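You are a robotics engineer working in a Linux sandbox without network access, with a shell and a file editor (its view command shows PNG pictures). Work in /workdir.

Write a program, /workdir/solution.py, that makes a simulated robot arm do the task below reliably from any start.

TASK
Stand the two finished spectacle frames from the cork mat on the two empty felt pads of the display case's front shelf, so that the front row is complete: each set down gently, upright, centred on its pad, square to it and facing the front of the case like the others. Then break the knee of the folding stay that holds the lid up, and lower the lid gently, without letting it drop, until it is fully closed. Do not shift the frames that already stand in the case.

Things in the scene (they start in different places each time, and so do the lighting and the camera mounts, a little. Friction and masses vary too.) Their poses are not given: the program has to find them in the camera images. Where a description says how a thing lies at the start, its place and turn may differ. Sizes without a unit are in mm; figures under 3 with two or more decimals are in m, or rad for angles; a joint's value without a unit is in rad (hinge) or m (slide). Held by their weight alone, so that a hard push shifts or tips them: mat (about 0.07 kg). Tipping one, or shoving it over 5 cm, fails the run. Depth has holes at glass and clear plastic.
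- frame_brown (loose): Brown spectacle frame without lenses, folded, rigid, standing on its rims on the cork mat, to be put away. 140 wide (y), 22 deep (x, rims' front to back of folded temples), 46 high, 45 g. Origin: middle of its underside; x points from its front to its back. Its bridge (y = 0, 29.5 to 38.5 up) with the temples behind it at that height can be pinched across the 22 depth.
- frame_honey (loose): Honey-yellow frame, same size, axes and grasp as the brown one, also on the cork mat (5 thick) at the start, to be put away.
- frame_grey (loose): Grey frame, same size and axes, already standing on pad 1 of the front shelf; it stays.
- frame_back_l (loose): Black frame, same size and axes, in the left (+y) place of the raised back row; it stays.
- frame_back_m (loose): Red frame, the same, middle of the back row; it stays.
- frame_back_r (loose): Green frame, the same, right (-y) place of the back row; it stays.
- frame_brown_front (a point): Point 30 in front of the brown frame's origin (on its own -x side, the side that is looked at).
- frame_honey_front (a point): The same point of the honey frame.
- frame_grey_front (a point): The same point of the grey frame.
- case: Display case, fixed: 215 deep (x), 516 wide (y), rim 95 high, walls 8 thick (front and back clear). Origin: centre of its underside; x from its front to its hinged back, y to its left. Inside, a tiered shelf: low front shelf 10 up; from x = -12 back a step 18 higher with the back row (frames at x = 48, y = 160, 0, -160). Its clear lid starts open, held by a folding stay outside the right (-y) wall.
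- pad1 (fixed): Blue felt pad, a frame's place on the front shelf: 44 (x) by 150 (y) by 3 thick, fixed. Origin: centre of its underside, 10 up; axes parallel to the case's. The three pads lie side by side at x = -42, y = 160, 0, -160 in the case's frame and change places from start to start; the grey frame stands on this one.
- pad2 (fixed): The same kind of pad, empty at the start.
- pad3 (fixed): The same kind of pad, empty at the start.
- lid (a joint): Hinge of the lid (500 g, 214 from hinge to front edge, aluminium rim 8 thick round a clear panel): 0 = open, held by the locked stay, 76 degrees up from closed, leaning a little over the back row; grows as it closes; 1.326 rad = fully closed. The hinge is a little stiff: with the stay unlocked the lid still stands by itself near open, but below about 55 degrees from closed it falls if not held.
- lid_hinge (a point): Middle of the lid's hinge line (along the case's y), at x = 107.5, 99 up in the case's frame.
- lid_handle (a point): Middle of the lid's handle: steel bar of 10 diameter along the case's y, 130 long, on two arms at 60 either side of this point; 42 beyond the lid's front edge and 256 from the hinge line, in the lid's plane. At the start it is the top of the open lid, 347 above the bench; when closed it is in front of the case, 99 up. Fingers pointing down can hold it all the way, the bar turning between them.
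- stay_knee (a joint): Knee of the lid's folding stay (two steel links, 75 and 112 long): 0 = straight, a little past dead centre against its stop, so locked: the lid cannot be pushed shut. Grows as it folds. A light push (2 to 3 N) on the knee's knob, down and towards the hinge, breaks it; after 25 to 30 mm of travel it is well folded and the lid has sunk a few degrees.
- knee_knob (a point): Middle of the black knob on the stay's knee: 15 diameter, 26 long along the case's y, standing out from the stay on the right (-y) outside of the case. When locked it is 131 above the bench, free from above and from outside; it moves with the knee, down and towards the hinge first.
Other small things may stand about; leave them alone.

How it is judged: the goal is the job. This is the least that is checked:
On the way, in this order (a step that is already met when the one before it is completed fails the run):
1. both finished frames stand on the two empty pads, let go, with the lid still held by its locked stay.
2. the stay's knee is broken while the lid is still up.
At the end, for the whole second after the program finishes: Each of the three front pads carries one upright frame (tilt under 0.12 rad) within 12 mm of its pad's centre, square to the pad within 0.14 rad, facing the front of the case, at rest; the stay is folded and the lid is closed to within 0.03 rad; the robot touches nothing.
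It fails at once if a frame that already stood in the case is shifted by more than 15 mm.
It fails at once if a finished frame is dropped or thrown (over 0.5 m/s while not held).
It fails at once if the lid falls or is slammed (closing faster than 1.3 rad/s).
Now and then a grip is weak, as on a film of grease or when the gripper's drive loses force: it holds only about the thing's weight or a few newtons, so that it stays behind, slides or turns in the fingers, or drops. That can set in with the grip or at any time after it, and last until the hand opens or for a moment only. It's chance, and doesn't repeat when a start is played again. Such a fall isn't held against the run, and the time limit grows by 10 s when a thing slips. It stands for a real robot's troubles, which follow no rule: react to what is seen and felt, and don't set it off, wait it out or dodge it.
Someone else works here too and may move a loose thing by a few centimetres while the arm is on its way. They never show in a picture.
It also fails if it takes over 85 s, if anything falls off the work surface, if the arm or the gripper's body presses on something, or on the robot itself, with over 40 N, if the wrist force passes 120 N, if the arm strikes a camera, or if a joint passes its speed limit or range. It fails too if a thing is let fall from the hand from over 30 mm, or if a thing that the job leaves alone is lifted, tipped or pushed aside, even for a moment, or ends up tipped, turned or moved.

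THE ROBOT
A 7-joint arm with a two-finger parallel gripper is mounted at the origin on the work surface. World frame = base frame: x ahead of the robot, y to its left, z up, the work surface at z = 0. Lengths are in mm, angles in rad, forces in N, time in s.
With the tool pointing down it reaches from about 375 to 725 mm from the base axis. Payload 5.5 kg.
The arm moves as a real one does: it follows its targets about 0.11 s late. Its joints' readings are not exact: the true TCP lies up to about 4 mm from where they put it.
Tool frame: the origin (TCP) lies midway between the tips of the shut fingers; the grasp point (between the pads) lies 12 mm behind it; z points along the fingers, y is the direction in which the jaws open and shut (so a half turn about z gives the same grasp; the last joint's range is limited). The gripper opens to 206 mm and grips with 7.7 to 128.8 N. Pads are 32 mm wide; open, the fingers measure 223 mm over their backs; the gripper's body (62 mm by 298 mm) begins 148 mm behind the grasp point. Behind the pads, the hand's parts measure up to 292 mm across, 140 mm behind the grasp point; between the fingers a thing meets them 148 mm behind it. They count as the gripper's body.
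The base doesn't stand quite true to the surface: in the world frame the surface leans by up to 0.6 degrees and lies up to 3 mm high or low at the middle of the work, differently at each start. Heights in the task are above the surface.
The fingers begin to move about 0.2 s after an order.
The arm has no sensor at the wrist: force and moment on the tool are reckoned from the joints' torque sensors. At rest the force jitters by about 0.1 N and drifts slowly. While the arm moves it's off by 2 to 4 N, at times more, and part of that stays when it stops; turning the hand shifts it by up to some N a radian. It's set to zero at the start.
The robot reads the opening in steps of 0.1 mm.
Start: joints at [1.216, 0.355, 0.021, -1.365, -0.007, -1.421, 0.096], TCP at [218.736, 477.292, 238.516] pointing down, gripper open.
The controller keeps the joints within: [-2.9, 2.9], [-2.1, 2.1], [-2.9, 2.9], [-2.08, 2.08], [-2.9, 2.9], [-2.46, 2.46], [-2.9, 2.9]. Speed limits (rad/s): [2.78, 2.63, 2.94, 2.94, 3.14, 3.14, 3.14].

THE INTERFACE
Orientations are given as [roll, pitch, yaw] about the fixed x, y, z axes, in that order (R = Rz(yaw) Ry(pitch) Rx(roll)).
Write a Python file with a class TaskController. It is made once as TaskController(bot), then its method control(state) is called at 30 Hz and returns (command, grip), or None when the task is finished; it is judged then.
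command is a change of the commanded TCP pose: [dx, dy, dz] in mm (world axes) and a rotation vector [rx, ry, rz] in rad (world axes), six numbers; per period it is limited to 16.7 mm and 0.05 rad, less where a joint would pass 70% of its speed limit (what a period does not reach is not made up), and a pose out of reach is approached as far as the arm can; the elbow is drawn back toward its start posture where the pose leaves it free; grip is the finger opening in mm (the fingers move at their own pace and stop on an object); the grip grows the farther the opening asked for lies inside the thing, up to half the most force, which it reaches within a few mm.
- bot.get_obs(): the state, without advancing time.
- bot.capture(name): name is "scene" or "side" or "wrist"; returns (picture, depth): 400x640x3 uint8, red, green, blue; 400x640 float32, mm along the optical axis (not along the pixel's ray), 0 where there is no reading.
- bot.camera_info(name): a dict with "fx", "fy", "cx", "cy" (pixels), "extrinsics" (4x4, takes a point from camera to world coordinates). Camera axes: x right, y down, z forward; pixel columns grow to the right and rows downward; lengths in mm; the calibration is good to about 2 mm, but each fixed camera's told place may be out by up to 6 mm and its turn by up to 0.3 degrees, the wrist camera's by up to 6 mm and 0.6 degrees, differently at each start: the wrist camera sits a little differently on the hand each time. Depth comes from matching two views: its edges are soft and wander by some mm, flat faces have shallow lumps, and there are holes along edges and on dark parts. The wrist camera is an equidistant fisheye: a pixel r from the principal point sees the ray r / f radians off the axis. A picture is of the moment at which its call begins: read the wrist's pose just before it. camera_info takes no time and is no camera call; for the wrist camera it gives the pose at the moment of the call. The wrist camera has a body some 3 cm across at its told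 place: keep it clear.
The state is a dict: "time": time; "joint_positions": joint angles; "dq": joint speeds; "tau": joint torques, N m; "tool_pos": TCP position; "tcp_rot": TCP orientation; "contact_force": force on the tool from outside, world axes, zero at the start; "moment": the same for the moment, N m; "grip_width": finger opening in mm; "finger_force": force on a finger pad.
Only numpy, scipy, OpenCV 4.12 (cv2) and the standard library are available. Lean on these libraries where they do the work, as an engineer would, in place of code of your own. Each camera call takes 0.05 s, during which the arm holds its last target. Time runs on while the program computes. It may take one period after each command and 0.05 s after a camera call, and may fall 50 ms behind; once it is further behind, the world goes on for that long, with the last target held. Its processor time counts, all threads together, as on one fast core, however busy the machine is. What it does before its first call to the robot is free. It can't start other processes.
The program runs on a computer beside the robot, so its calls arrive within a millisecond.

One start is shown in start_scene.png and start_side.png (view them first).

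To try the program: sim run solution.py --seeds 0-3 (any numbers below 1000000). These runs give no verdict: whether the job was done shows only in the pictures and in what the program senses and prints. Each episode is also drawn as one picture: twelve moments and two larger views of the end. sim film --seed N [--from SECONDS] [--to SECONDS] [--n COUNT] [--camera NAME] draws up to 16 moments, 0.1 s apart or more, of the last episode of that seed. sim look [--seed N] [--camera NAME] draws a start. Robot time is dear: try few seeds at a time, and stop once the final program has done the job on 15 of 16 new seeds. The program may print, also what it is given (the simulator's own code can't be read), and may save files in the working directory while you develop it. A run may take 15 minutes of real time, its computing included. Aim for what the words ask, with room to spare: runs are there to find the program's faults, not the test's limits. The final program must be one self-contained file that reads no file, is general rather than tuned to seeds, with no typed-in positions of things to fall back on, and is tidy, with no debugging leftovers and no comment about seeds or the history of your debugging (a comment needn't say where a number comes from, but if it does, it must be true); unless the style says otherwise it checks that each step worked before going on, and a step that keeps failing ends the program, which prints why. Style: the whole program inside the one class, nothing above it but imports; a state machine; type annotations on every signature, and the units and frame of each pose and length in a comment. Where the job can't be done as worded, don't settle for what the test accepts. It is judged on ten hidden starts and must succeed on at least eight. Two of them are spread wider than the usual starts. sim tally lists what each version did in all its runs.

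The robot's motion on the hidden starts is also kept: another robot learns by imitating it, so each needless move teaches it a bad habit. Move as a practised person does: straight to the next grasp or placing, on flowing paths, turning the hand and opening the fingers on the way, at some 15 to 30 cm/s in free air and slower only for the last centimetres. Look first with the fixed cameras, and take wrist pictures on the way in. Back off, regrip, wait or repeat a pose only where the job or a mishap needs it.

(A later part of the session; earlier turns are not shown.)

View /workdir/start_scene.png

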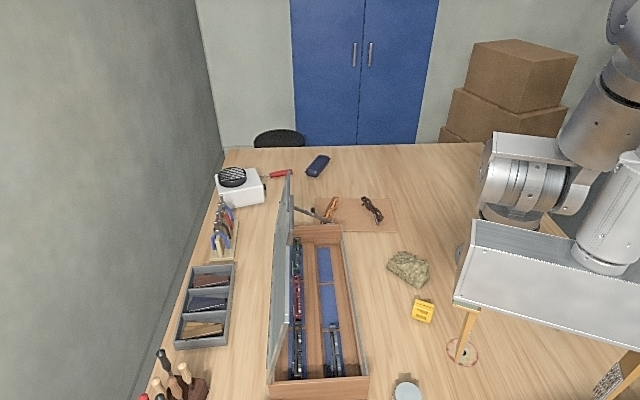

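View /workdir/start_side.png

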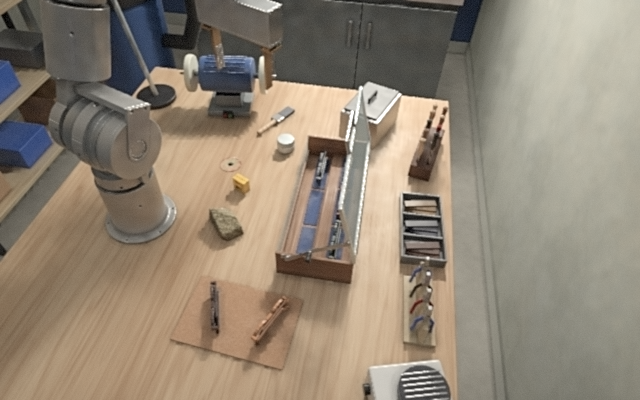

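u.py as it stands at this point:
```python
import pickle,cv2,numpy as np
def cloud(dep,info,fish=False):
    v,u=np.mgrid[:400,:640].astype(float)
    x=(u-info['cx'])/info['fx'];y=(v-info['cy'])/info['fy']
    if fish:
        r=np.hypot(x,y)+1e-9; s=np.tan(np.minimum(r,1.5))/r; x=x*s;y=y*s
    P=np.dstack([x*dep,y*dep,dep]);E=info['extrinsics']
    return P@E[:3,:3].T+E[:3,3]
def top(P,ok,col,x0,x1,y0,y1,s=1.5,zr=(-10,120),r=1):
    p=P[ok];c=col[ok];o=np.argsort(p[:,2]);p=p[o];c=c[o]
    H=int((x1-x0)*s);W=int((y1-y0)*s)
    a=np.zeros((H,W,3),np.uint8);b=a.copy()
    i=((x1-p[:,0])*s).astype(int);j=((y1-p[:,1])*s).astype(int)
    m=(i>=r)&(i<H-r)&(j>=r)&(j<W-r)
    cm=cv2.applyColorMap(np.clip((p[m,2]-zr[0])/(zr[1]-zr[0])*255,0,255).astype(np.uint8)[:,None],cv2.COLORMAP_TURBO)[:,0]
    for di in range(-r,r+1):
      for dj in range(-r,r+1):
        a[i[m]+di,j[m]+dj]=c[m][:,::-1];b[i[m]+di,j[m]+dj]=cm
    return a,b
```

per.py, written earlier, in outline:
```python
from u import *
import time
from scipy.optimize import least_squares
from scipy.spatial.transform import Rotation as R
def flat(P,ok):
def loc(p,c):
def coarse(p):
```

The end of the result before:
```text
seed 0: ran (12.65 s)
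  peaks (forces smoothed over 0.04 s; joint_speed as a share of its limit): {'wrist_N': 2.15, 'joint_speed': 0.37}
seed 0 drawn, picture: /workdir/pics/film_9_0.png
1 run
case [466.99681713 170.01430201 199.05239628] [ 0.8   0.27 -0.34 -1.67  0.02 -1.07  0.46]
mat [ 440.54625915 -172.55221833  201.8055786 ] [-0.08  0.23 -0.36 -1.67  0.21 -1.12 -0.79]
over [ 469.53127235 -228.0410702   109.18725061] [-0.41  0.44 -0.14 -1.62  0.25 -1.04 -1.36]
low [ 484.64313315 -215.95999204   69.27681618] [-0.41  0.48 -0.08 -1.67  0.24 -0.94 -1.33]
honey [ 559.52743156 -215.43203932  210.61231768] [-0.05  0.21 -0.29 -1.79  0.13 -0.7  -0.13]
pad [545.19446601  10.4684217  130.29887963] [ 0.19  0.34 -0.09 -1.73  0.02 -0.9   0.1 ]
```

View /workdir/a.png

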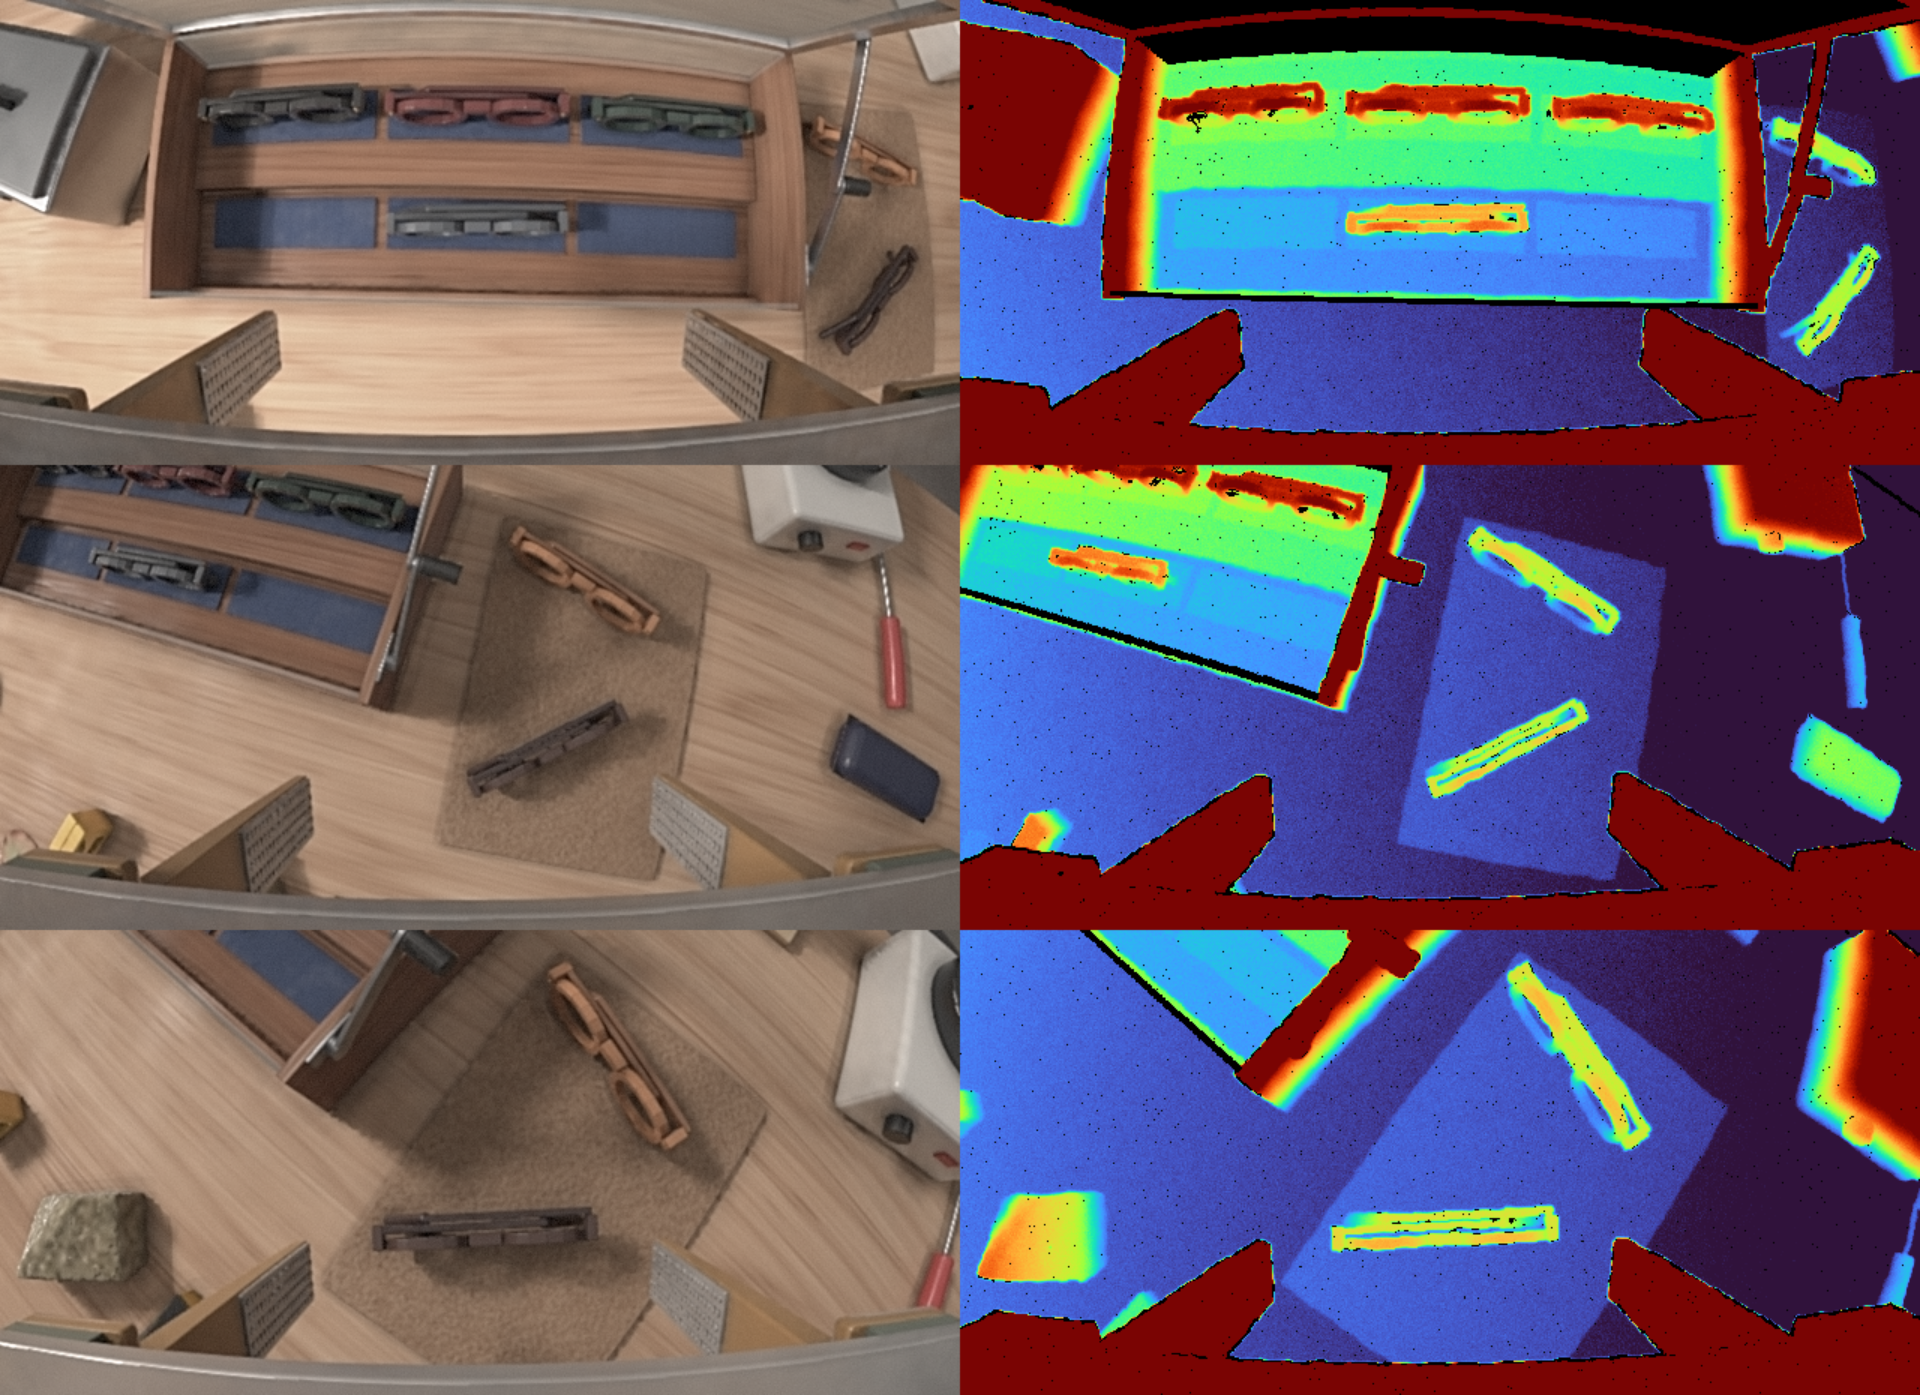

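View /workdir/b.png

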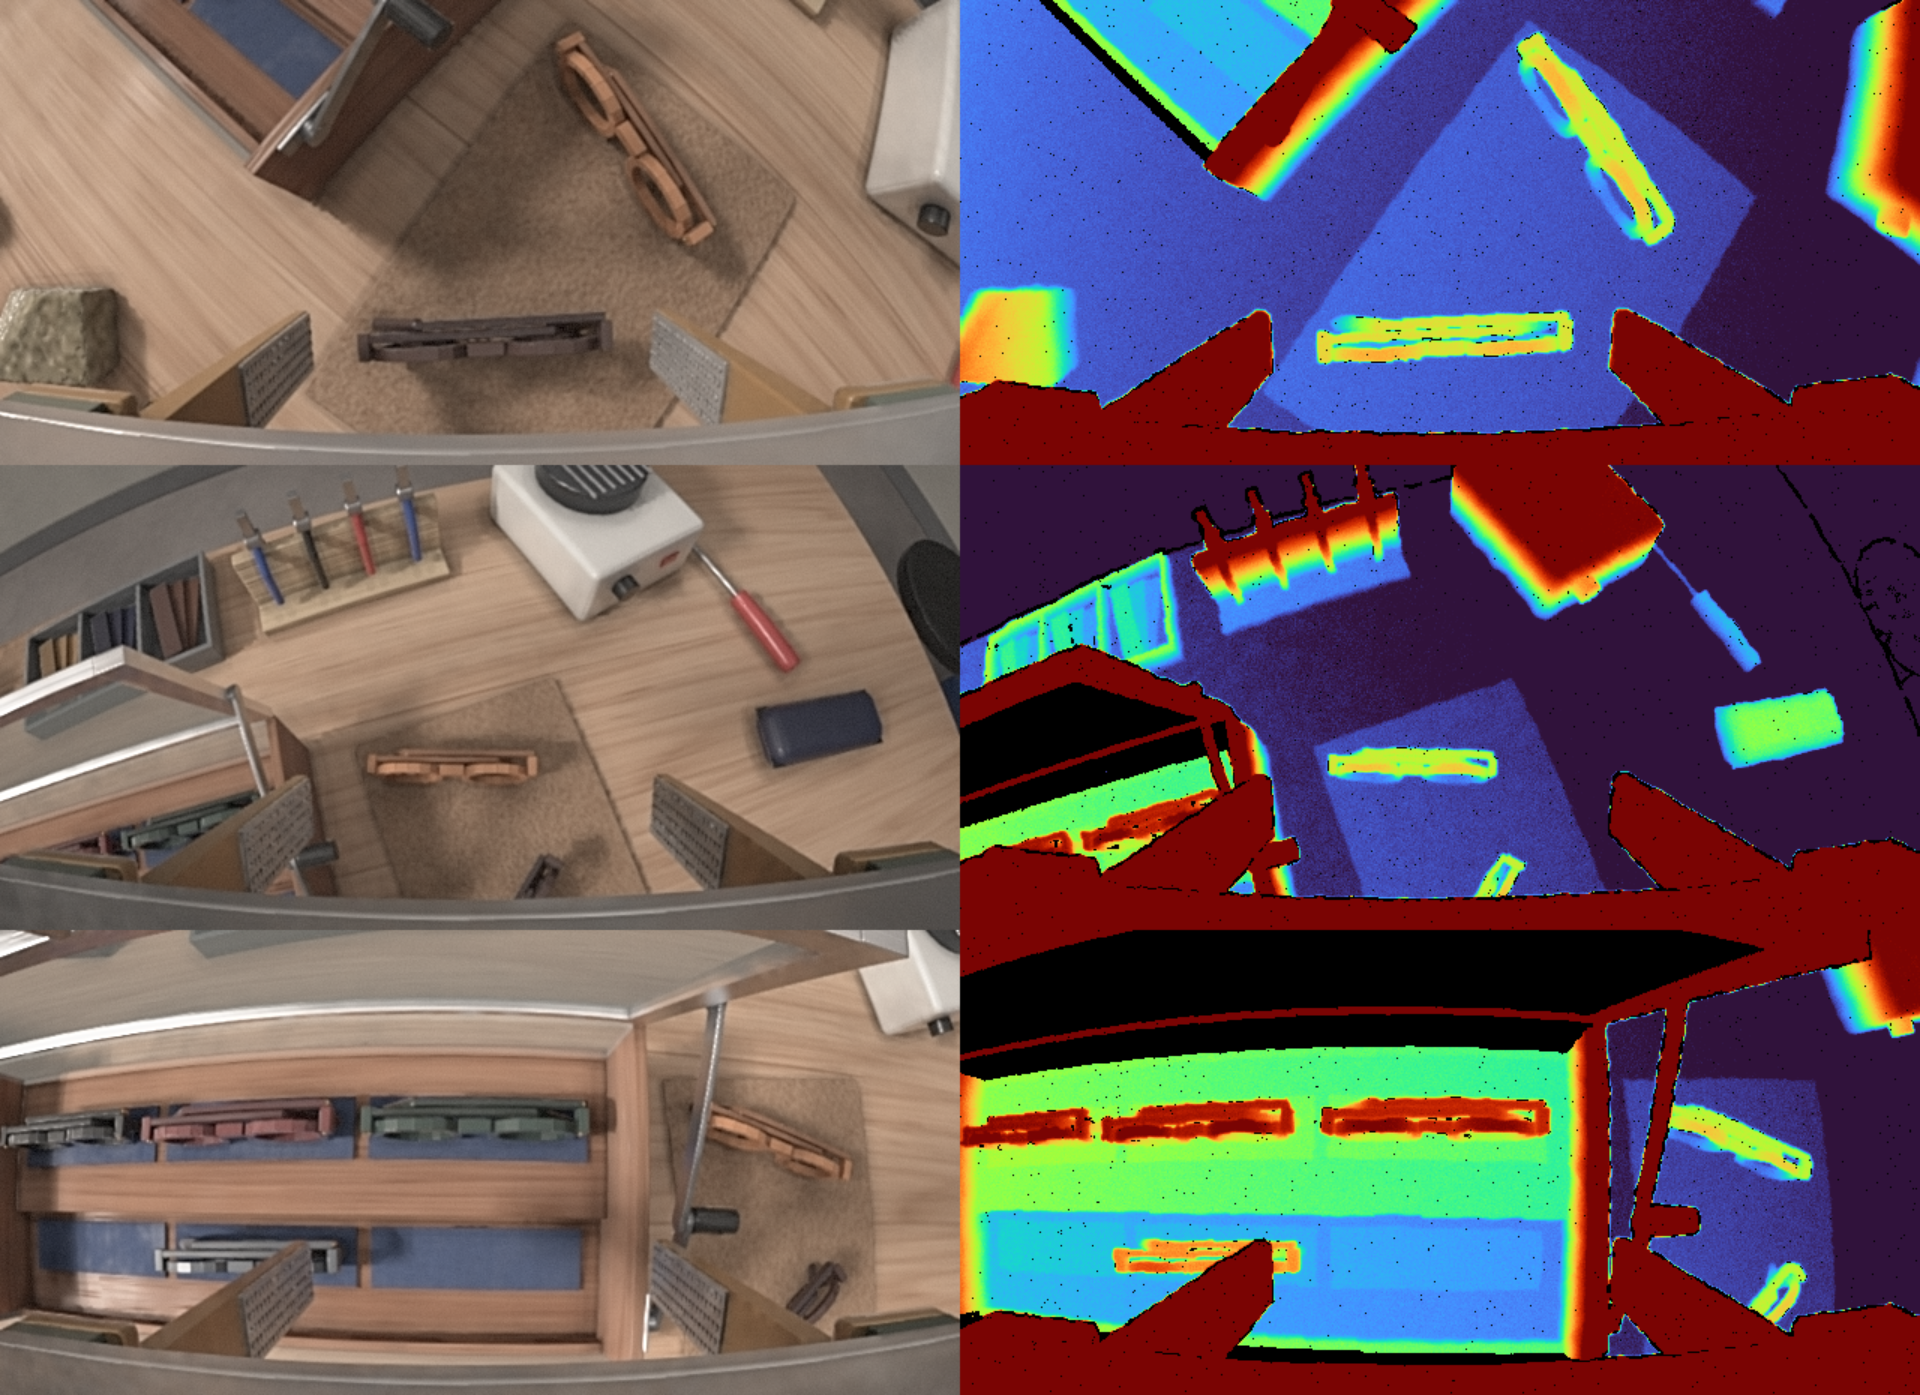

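```bash
cd /workdir; cat > kin.py <<'E'
from u import *
from scipy.optimize import least_squares
from scipy.spatial.transform import Rotation as R
log,pics=pickle.load(open('data/ex.pkl','rb'))
q=np.array([l[0]['joint_positions'] for l in log]);p=np.array([l[0]['tool_pos'] for l in log]);ro=R.from_euler('xyz',[l[0]['tcp_rot'] for l in log]);c=np.array([l[1] for l in log])
F=np.array([l[0]['contact_force'] for l in log])
ax=['z','y','z','y','z','y','z'];sg=[1,1,1,-1,1,-1,1]
Rs=[];r=R.identity(len(q))
for i in range(7): r=r*R.from_euler(ax[i],sg[i]*q[:,i]);Rs.append(r)
print((r.inv()*ro).as_euler('xyz')[::60].round(3))
cols=[np.tile([0,0,1.],(len(q),1))];nm=['d1']
for i,v,n in[(0,[1,0,0],'a1'),(2,[0,0,1],'d3'),(2,[1,0,0],'a3'),(3,[1,0,0],'a4'),(4,[0,0,1],'d5'),(5,[1,0,0],'a6'),(6,[0,0,1],'d7'),(1,[0,1,0],'y2'),(4,[0,1,0],'y5')]:cols.append(Rs[i].apply(v));nm.append(n)
A=np.stack([x.ravel() for x in cols],1);x=np.linalg.lstsq(A,p.ravel(),rcond=None)[0];print(dict(zip(nm,x.round(1))),np.abs(A@x-p.ravel()).max())
for i in range(0,len(q),8):print(round(log[i][0]['time'],2),c[i,:3].round(1),(p[i]-c[i,:3]).round(1),(p[i]-c[max(i-3,0),:3]).round(1),F[i].round(1),log[i][0]['grip_width'])
E
python3 kin.py
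cat > v5.py <<'E'
from u import *
from per import flat,loc
log,pics=pickle.load(open('data/ex.pkl','rb'))
out=[]
for k,g in((3,(484,-218)),(3,(630,-200)),(2,(484,-218)),(5,(630,-200))):
    tag,st,i,(im,dep)=pics[k];Q,c=flat(cloud(dep,i,True),dep>0);print(c)
    p=Q[dep>0];p=p[(np.hypot(*(p[:,:2]-g).T)<85)&(p[:,2]>9)&(p[:,2]<60)]
    t=p[p[:,2]>30];(cx,cy),(w,h),a=cv2.minAreaRect(t[:,:2].astype(np.float32));print(cx,cy,w,h,a)
    a=np.radians(a)-(np.pi/2 if w>h else 0)
    L=loc(p,np.array([cx,cy,a]));A=np.zeros((480,1900,3),np.uint8);L=L[(abs(L[:,0])<30)&(abs(L[:,1])<78)]
    col=cv2.applyColorMap(np.clip((L[:,2]-25)/30*255,0,255).astype(np.uint8)[:,None],cv2.COLORMAP_TURBO)[:,0]
    col2=cv2.applyColorMap(np.clip((L[:,0]+15)/30*255,0,255).astype(np.uint8)[:,None],cv2.COLORMAP_TURBO)[:,0]
    for l,cc,c2 in zip(L,col,col2):
        cv2.circle(A,(int(400-l[1]*5),int(240-l[0]*5)),2,cc.tolist(),-1);cv2.circle(A,(int(1200-l[1]*5),int(400-(l[2]-5)*5)),2,c2.tolist(),-1);cv2.circle(A,(int(1750+l[0]*5),int(400-(l[2]-5)*5)),1,(255,255,255),-1)
    for z in range(0,51,10):A[400-z*5,800::4]=150
    out.append(A)
cv2.imwrite('a.png',np.vstack(out))
cv2.imwrite('b.png',np.vstack([cv2.resize(pics[4][3][0][195:255,220:420,::-1],None,fx=8,fy=8,interpolation=cv2.INTER_CUBIC),cv2.resize(pics[6][3][0][95:235,220:420,::-1],None,fx=8,fy=8,interpolation=cv2.INTER_CUBIC)]))
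E
python3 v5.py
```

View /workdir/a.png

View /workdir/b.png

```text
[[ 0.     0.    -3.142]
 [-0.    -0.     3.142]
 [ 0.     0.     3.142]
 [ 0.     0.     3.142]
 [ 0.     0.     3.142]
 [ 0.    -0.    -3.142]]
{'d1': np.float64(289.9), 'a1': np.float64(-10.2), 'd3': np.float64(533.5), 'a3': np.float64(-19.2), 'a4': np.float64(21.6), 'd5': np.float64(364.8), 'a6': np.float64(-3.9), 'd7': np.float64(478.7), 'y2': np.float64(40.3), 'y5': np.float64(-89.7)} 5.720733396146045
0.0 [218.5 476.9 238.1] [0. 0. 0.] [0. 0. 0.] [0. 0. 0.] 205.547
0.32 [228.7 464.5 236.6] [-7.7  9.8  1. ] [-1.6  2.4  0.1] [-1.9  1.   0.5] 205.547
0.58 [255.7 431.6 232.5] [-11.3  13.4   1.9] [ 0.4 -0.9  0.1] [-1.4  1.6 -1.4] 205.547
0.85 [294.1 384.7 226.7] [-14.3  17.5   2.8] [ 1.1 -1.2  0.5] [0.8 0.8 0.8] 205.547
1.12 [338.6 330.4 219.9] [-15.9  19.6   3. ] [ 1.1 -1.2  0.4] [ 0.8  0.4 -0.7] 205.547
1.38 [383.7 275.4 213.1] [-15.7  19.6   2.8] [ 0.9 -0.7  0.3] [ 2.1  0.3 -0.9] 205.547
1.65 [424.1 226.  207. ] [-13.5  18.3   4.8] [0.8 0.9 2.7] [ 4.2 -1.  -0.2] 205.547
1.92 [454.4 189.  202.4] [-9.4 12.3  2. ] [0.4 0.2 0.5] [ 4.1 -2.2 -0.2] 205.547
2.18 [469.3 170.8 200.1] [-4.9  3.2 -0.8] [-1.5 -1.  -1.3] [ 3.3 -2.1 -0.9] 205.547
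2.5 [469.  158.3 200. ] [ 2.1  8.7 -0.5] [ 1.4  0.1 -0.5] [ 2.5 -1.3 -1.2] 205.547
2.77 [465.  113.3 200. ] [ 3.5 21.3  0.4] [1.7 1.2 0.4] [ 3.5 -1.2 -0.4] 170.77200000000002
3.03 [459.1  46.7 200. ] [ 4.1 28.7  0.6] [1.7 2.  0.6] [ 4.6 -1.1 -0.2] 170.023
3.3 [452.5 -28.2 200. ] [ 6.2 29.4  0.9] [3.7 1.2 0.9] [ 3.  -1.3  0.2] 170.023
3.57 [446.3 -98.1 200. ] [ 4.1 24.7  1.6] [ 2.  -0.1  1.6] [ 2.4 -1.7  0.3] 170.023
3.83 [ 441.8 -149.8  200. ] [ 2.  11.5  2. ] [ 0.6 -4.9  2. ] [ 3.  -2.9  0.6] 170.023
4.1 [ 440. -170.  200.] [ 0.5 -2.6  1.8] [ 0.3 -5.6  1.8] [ 2.6 -1.8  0.4] 170.023
4.42 [ 445.1 -180.5  184.2] [-3.4  9.  11. ] [-0.4  2.9  1.9] [1.4 0.1 0.9] 170.023
4.68 [ 455.9 -203.   150.5] [-6.8 12.6 14. ] [-2.4  3.6  0.5] [ 1.3 -0.7  1.3] 170.023
4.95 [ 466.  -223.8  119.4] [-6.   9.6 10.1] [-2.7  2.9  0. ] [ 1.6 -0.2 -0.3] 170.023
5.22 [ 469. -230.  110.] [-1.6  3.9 -0.2] [-1.5  3.7 -0.5] [ 0.6 -1.6  1.1] 170.023
5.53 [ 469.1 -229.9  109.8] [ 1.4  1.4 -0. ] [ 1.4  1.5 -0.2] [ 0.6 -0.7  0.6] 170.023
5.8 [ 473.7 -226.2   97.3] [-0.1 -2.5  9.5] [ 2.3 -0.6  3.1] [ 0.4 -0.8  1.6] 170.023
6.07 [ 480.9 -220.5   78.2] [-3.1 -3.9  7.9] [-0.5 -1.9  1. ] [ 1.5 -0.2  0.8] 170.023
6.33 [ 484. -218.   70.] [-0.9 -0.1  0.6] [-0.6  0.1 -0.2] [ 1.9 -0.3 -0.1] 170.023
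6.6 [ 484. -218.   70.] [ 0.6  2.  -0.7] [ 0.6  2.  -0.7] [ 1.5 -1.1  0.9] 170.023
6.92 [ 487.7 -217.9   76.8] [-2.8  0.5 -5.3] [-0.6  0.6 -1.2] [ 1.1  0.8 -0.2] 170.023
7.18 [ 497.3 -217.5   94.6] [-3.1  2.3 -8.1] [ 1.1  2.4 -0.4] [ 1.8  0.2 -0.5] 170.023
7.45 [ 510.8 -216.9  119.3] [-5.  -2.4 -8.9] [ 0.4 -2.2  0.9] [ 2.8 -3.  -1.4] 170.023
7.72 [ 525.8 -216.4  147. ] [-5.8 -2.6 -9.7] [-0.1 -2.4  0.8] [ 3.2 -1.9 -0.8] 170.023
7.98 [ 540.3 -215.8  173.7] [-4.2 -0.5 -8.5] [ 1.  -0.3  1.2] [ 2.6 -3.7  0.7] 170.023
8.25 [ 552.1 -215.3  195.4] [-3.3 -0.  -6.2] [0.7 0.1 1.2] [ 2.1 -4.8  1.4] 170.023
8.52 [ 559.  -215.   208.2] [-1.1  1.1 -2.5] [0.8 1.2 1. ] [ 3.  -4.7  1.3] 170.023
8.78 [ 560. -215.  210.] [0.5 0.7 0.9] [0.5 0.7 0.9] [ 3.4 -4.5  1.1] 170.023
9.1 [ 559.9 -213.4  209.4] [ 0.2 -0.9  0.9] [0.1 0.8 0.3] [ 2.7 -5.1  1.4] 170.023
9.37 [ 558.7 -195.1  202.9] [  1.9 -12.6   4.9] [ 1.3 -3.6  1.7] [ 4.1 -6.4  2.3] 170.023
9.63 [ 556.4 -161.6  191. ] [  2.  -14.2   8.2] [ 1.  -0.3  3.2] [ 3.  -6.2  2.1] 170.023
9.9 [ 553.6 -119.3  176. ] [  1.3 -14.9   6.5] [0.2 1.6 0.7] [ 3.4 -5.9  2.8] 170.023
10.17 [550.6 -74.6 160.1] [ -1.5 -14.9   3.9] [-2.6  1.7 -2. ] [ 4.1 -4.5  0.8] 170.023
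10.43 [547.9 -34.  145.6] [  1.1 -13.    5.1] [0.2 1.4 0. ] [ 3.9 -4.5  0.7] 170.023
10.7 [545.9  -3.7 134.9] [ 0.8 -8.7  3.5] [0.2 1.  0. ] [ 4.3 -4.2  1.5] 170.023
10.97 [545.    9.8 130.1] [ 0.5 -2.   1.2] [0.3 0.7 0.3] [ 3.8 -3.4  0.3] 170.023
11.23 [545.  10. 130.] [0.2 0.5 0.3] [0.2 0.5 0.3] [ 3.4 -4.3  0.1] 170.023
[-0.01470081  0.00876377  1.05677276]
458.0660705566406 -244.5754852294922 92.00941467285156 143.3255615234375 42.522953033447266
[-0.01470081  0.00876377  1.05677276]
631.7422485351562 -213.4002685546875 145.1478271484375 28.008710861206055 73.64142608642578
[-0.00792906  0.0166352   0.30885425]
481.8717041015625 -220.8937530517578 22.758121490478516 144.52145385742188 43.2117919921875
[-0.01797061  0.02510532  4.76615236]
628.2221069335938 -210.934326171875 142.10467529296875 25.150293350219727 73.592529296875
```

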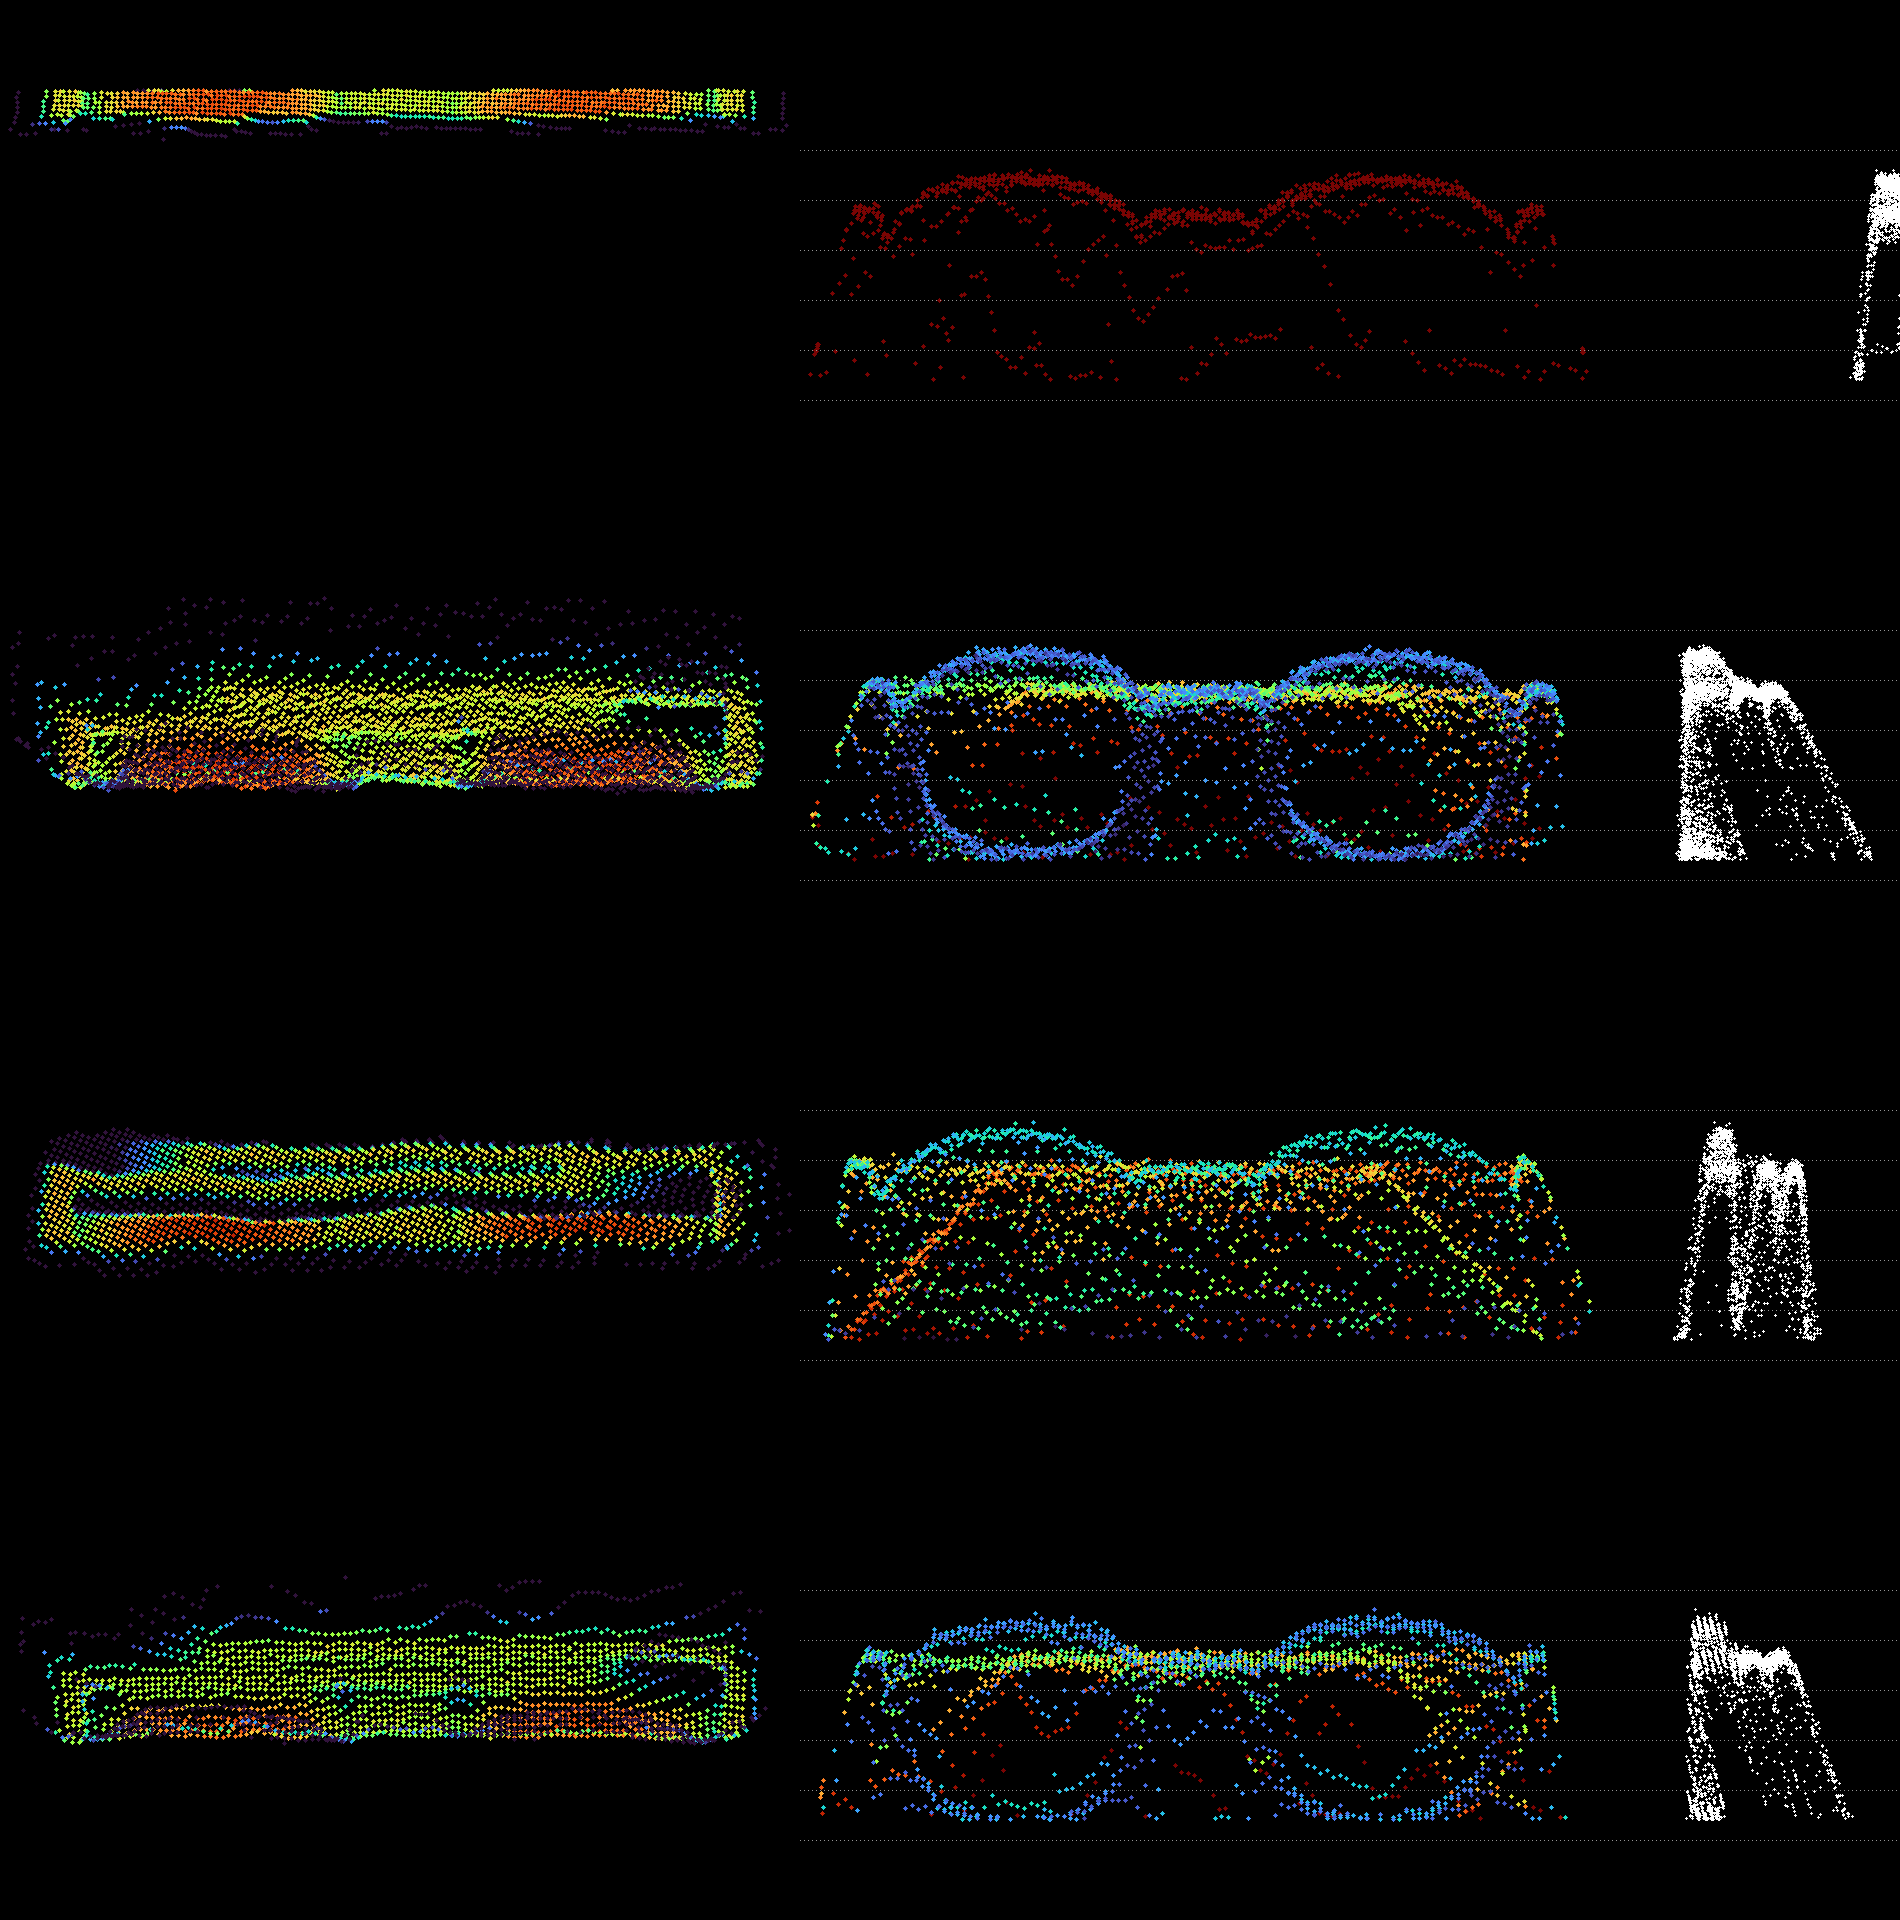

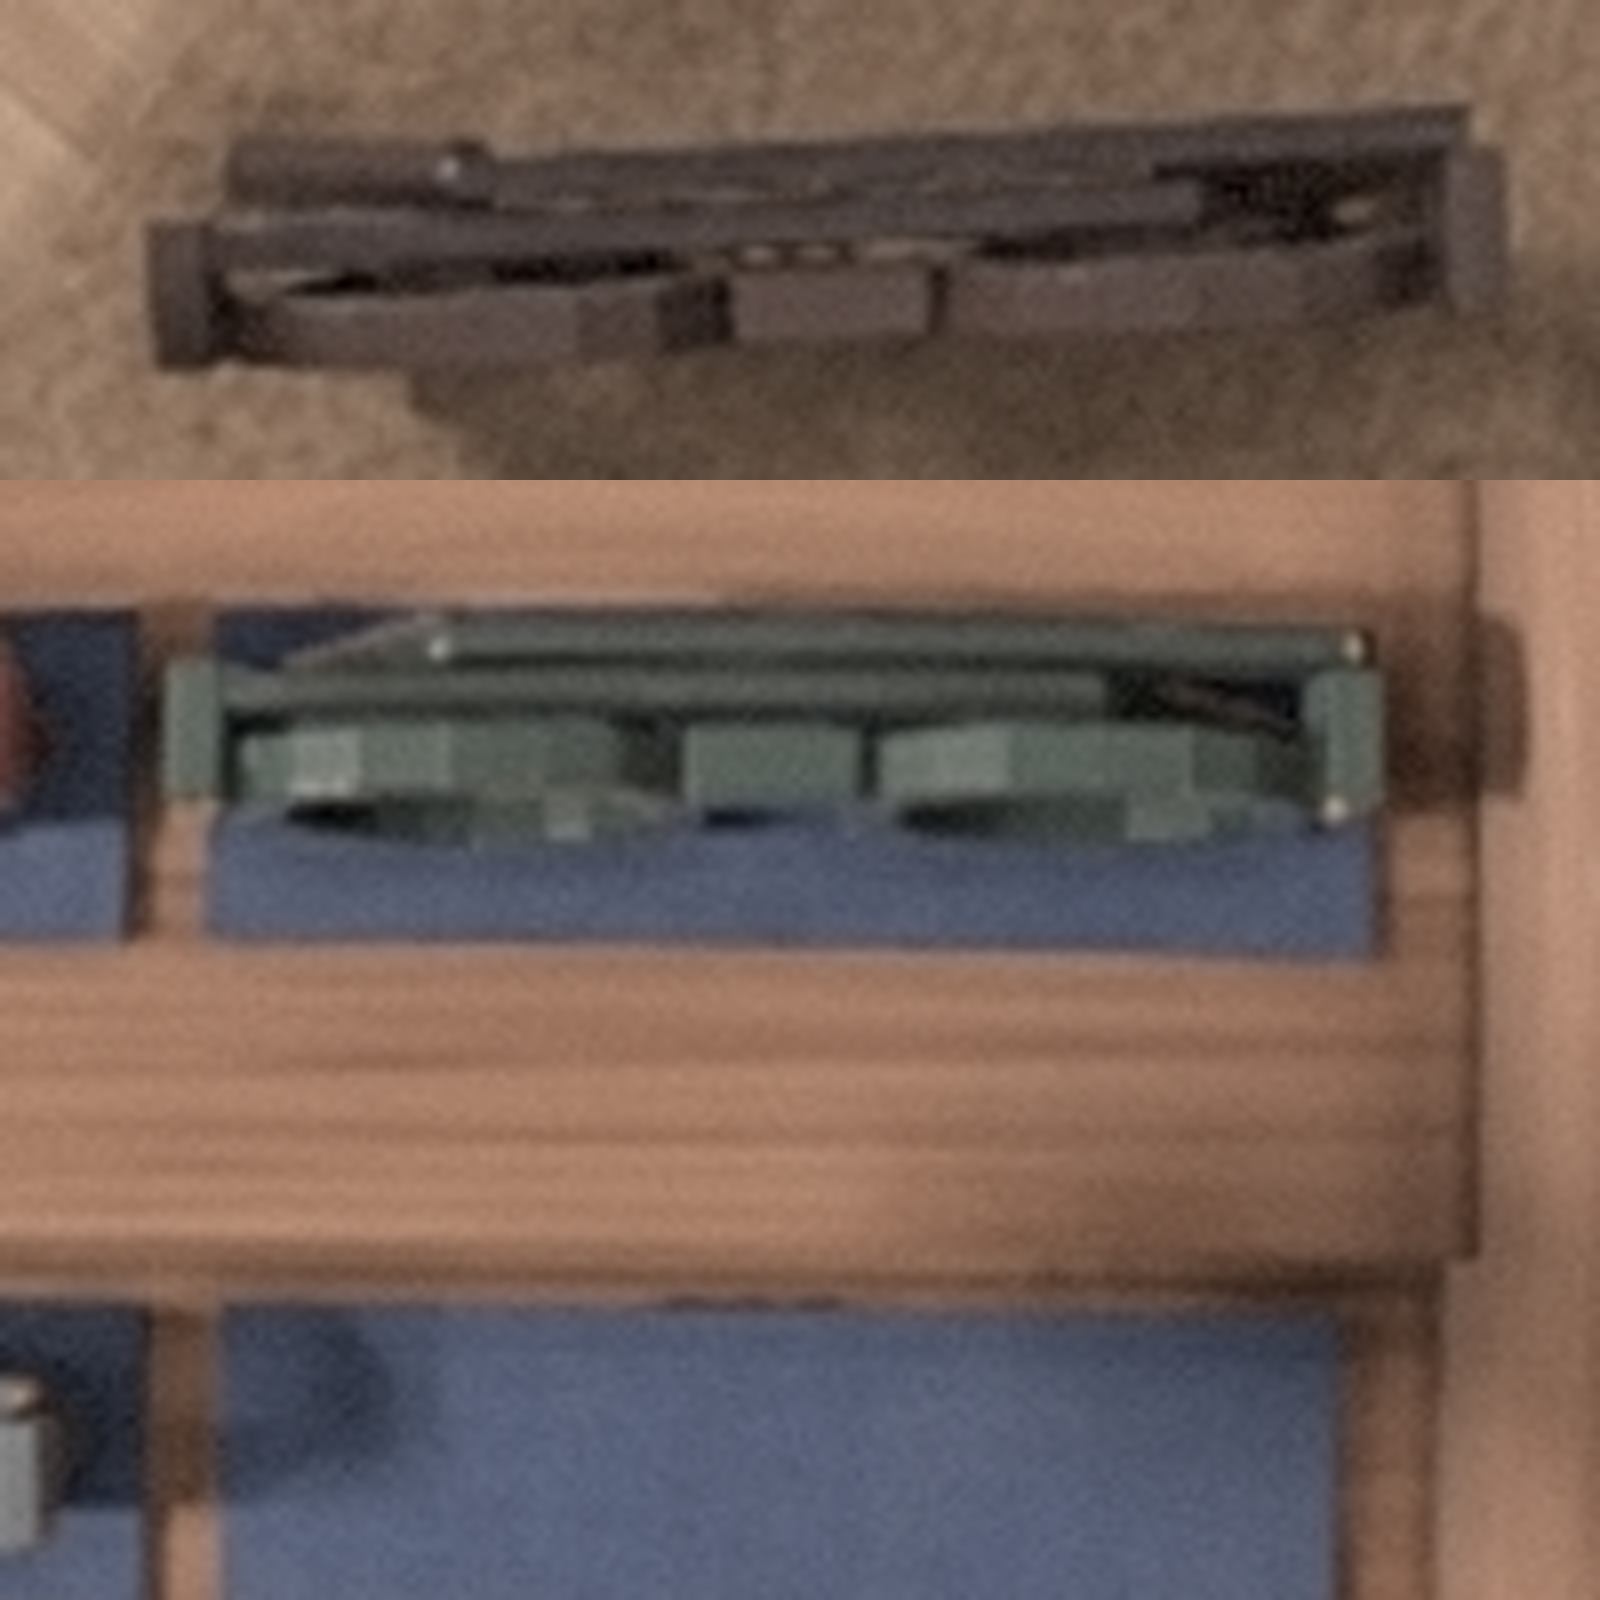

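```bash
cd /workdir; cat > kin2.py <<'E'
from u import *
from scipy.spatial.transform import Rotation as R
log,pics=pickle.load(open('data/ex.pkl','rb'))
q=np.array([l[0]['joint_positions'] for l in log]);p=np.array([l[0]['tool_pos'] for l in log])
ax=['z','y','z','y','z','y','z'];sg=[1,1,1,-1,1,-1,1]
Rs=[];r=R.identity(len(q))
for i in range(7): r=r*R.from_euler(ax[i],sg[i]*q[:,i]);Rs.append(r)
cols=[np.tile([0,0,1.],(len(q),1))];nm=['d1']
for i in range(7):
  for a in (('xy' if i<6 else 'xyz') if ax[i]=='z' else 'xz'):
    cols.append(Rs[i].apply(np.eye(3)['xyz'.index(a)]));nm.append(a+str(i+1))
A=np.stack([x.ravel() for x in cols],1);x=np.linalg.lstsq(A,p.ravel(),rcond=None)[0];print({a:round(float(b),1) for a,b in zip(nm,x)},np.abs(A@x-p.ravel()).max())
E
python3 kin2.py
cat > cal.py <<'E'
from u import *
from scipy.spatial.transform import Rotation as R
from scipy.optimize import least_squares
def one(st,i,dep):
    Rt=R.from_euler('xyz',st['tcp_rot']).as_matrix();w=st['grip_width']/2
    Q=(cloud(dep,i,True)[dep>0]-st['tool_pos'])@Rt
    Q=Q[(Q[:,2]<20)&(Q[:,0]<45)&(Q[:,0]>-30)&(abs(Q[:,1])<125)]
    o=[]
    for s in(1,-1):
        a=Q[(abs(Q[:,1]*s-w)<10)&(Q[:,2]>-70)&(Q[:,2]<-15)]
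        x0,x1=np.percentile(a[:,0],[3,97]);a=a[(a[:,0]>x0+4)&(a[:,0]<x1-6)]
        c=np.linalg.lstsq(np.c_[a[:,0],a[:,2]+40,np.ones(len(a))],a[:,1]-s*w,rcond=None)[0]
        b=Q[(abs(Q[:,1]*s-w)<6+abs(c[2]))&(Q[:,2]>-25)&(abs(Q[:,0]-(x0+x1)/2)<8)]
        o+=[x0,x1,c[0]*57,c[1]*57,c[2],np.percentile(b[:,2],90)]
    a=Q[(Q[:,2]<-175)&(Q[:,2]>-205)&(abs(Q[:,1])<90)]
    c=np.linalg.lstsq(np.c_[a[:,1],a[:,2]+190,np.ones(len(a))],a[:,0],rcond=None)[0]
    return np.r_[o,c*[57,57,1]]
np.set_printoptions(linewidth=200,precision=2,suppress=True)
print('x0 x1 yaw roll y tip | x2 | body yaw pitch x')
for k in range(8):
    d=pickle.load(open(f'data/p{k}.pkl','rb'))
    for j in(0,1):print(k,one(d['st'],d['wrist_info'],d['wrist'][j][1]))
log,pics=pickle.load(open('data/ex.pkl','rb'))
for tag,st,i,(im,dep) in pics:print(one(st,i,dep),tag)
E
python3 cal.py
```

```text
{'d1': 333.0, 'x1': 0.0, 'y1': 99.8, 'x2': -0.0, 'z2': 458.3, 'x3': -0.0, 'y3': -82.7, 'x4': -0.0, 'z4': 365.4, 'x5': -0.0, 'y5': -63.8, 'x6': -0.0, 'z6': 234.6, 'x7': -0.0, 'y7': -0.0, 'z7': 234.6} 1.7053025658242404e-12
x0 x1 yaw roll y tip | x2 | body yaw pitch x
0 [-16.13  12.51   0.92  -0.46   2.7   -4.42 -16.66  11.84  -1.29  -0.58   1.14  -4.53   0.16  -0.06  27.25]
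0 [-16.33  12.52   1.35  -0.45   2.88  -4.86 -16.74  11.78  -1.45  -0.79   1.19  -5.6    0.16  -0.04  27.25]
1 [-17.24  11.09   0.52   0.3    2.16  -5.3  -16.67  12.13   1.52   0.84   1.79  -3.25  -0.29   0.02  26.33]
1 [-17.3   11.08   1.17   0.16   2.14  -4.51 -16.24  11.96   1.16   0.62   1.75  -3.91  -0.3   -0.05  26.32]
2 [ -9.89  17.74  -2.07  -0.34   1.38   0.17 -11.18  16.4   -1.62  -0.08   0.24  -2.31   0.3   -0.17  32.3 ]
2 [ -9.9   17.57  -0.51  -0.05   1.38   0.14 -11.07  16.41  -1.99  -0.73   0.2   -1.81   0.3   -0.17  32.3 ]
3 [-12.66  15.72  -0.33  -0.11   0.88  -6.39 -12.72  15.74  -0.8   -0.11   0.3   -7.71  -0.01  -0.13  30.97]
3 [-12.41  15.78   0.99   0.03   1.01  -6.16 -12.84  15.65   0.67  -0.13   0.29  -7.57  -0.    -0.13  30.96]
4 [-15.37  13.43  -0.33   0.78  -2.9   -4.47 -15.33  12.8   -0.18  -0.07  -4.01  -6.86   0.15  -0.14  28.36]
4 [-15.65  13.48  -0.39   0.31  -3.13  -4.79 -15.72  12.95  -0.95  -0.41  -4.07  -6.31   0.14  -0.12  28.36]
5 [-7.73 19.49  1.19 -0.07  2.44 -3.92 -6.86 20.88 -1.22 -0.14  1.75 -3.67 -0.3   0.06 34.98]
5 [-7.85 19.63  1.49 -0.    2.31 -2.34 -7.13 20.69 -1.3  -0.33  1.66 -3.95 -0.31  0.04 34.97]
6 [-13.48  15.15  -0.52   0.47   2.63  -9.36 -13.97  14.86  -0.15  -0.11   1.89  -7.56   0.13  -0.08  30.29]
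6 [-13.38  15.31   0.3    0.01   2.68  -9.49 -13.81  14.78  -0.09  -0.13   1.97  -7.97   0.13  -0.13  30.29]
7 [-12.88  15.7   -1.85  -0.12  -0.4   -5.9  -14.3   14.42  -1.55   0.15  -1.21  -5.72   0.31  -0.4   30.74]
7 [-12.68  15.78  -0.13   0.43  -0.23  -5.4  -13.78  14.55  -0.42   0.16  -1.14  -5.6    0.32  -0.36  30.75]
[-16.13  12.39   0.31  -0.89   2.62  -5.09 -16.68  11.69  -1.11  -0.67   0.98  -5.75   0.15  -0.06  27.25] start
[-16.27  12.5    0.68  -0.07   2.83  -4.93 -17.1   11.8   -1.48  -0.73   1.03  -5.35   0.16  -0.05  27.25] case
[-15.7   12.47   0.83  -0.12   2.51  -5.61 -16.83  12.01  -1.49  -0.05   1.28  -5.96   0.16  -0.03  27.25] mat
[-15.64  12.57   1.08  -0.6    2.49  -5.54 -16.63  11.88  -1.42  -0.43   1.16  -2.37   0.16  -0.08  27.26] over
[-16.27  12.53  -0.31  -0.83   2.4   -4.46 -16.9   11.81  -1.54  -0.5    1.23  -4.22   0.16  -0.08  27.24] low
[-15.7   12.44   1.07  -0.67   2.48  -5.15 -16.76  11.97  -0.7   -0.08   1.3   -4.73   0.16  -0.09  27.25] honey
[-16.12  12.45   1.14  -0.47   2.52  -3.51 -16.68  11.93  -0.55  -0.02   1.38  -4.79   0.15  -0.09  27.25] pad
```

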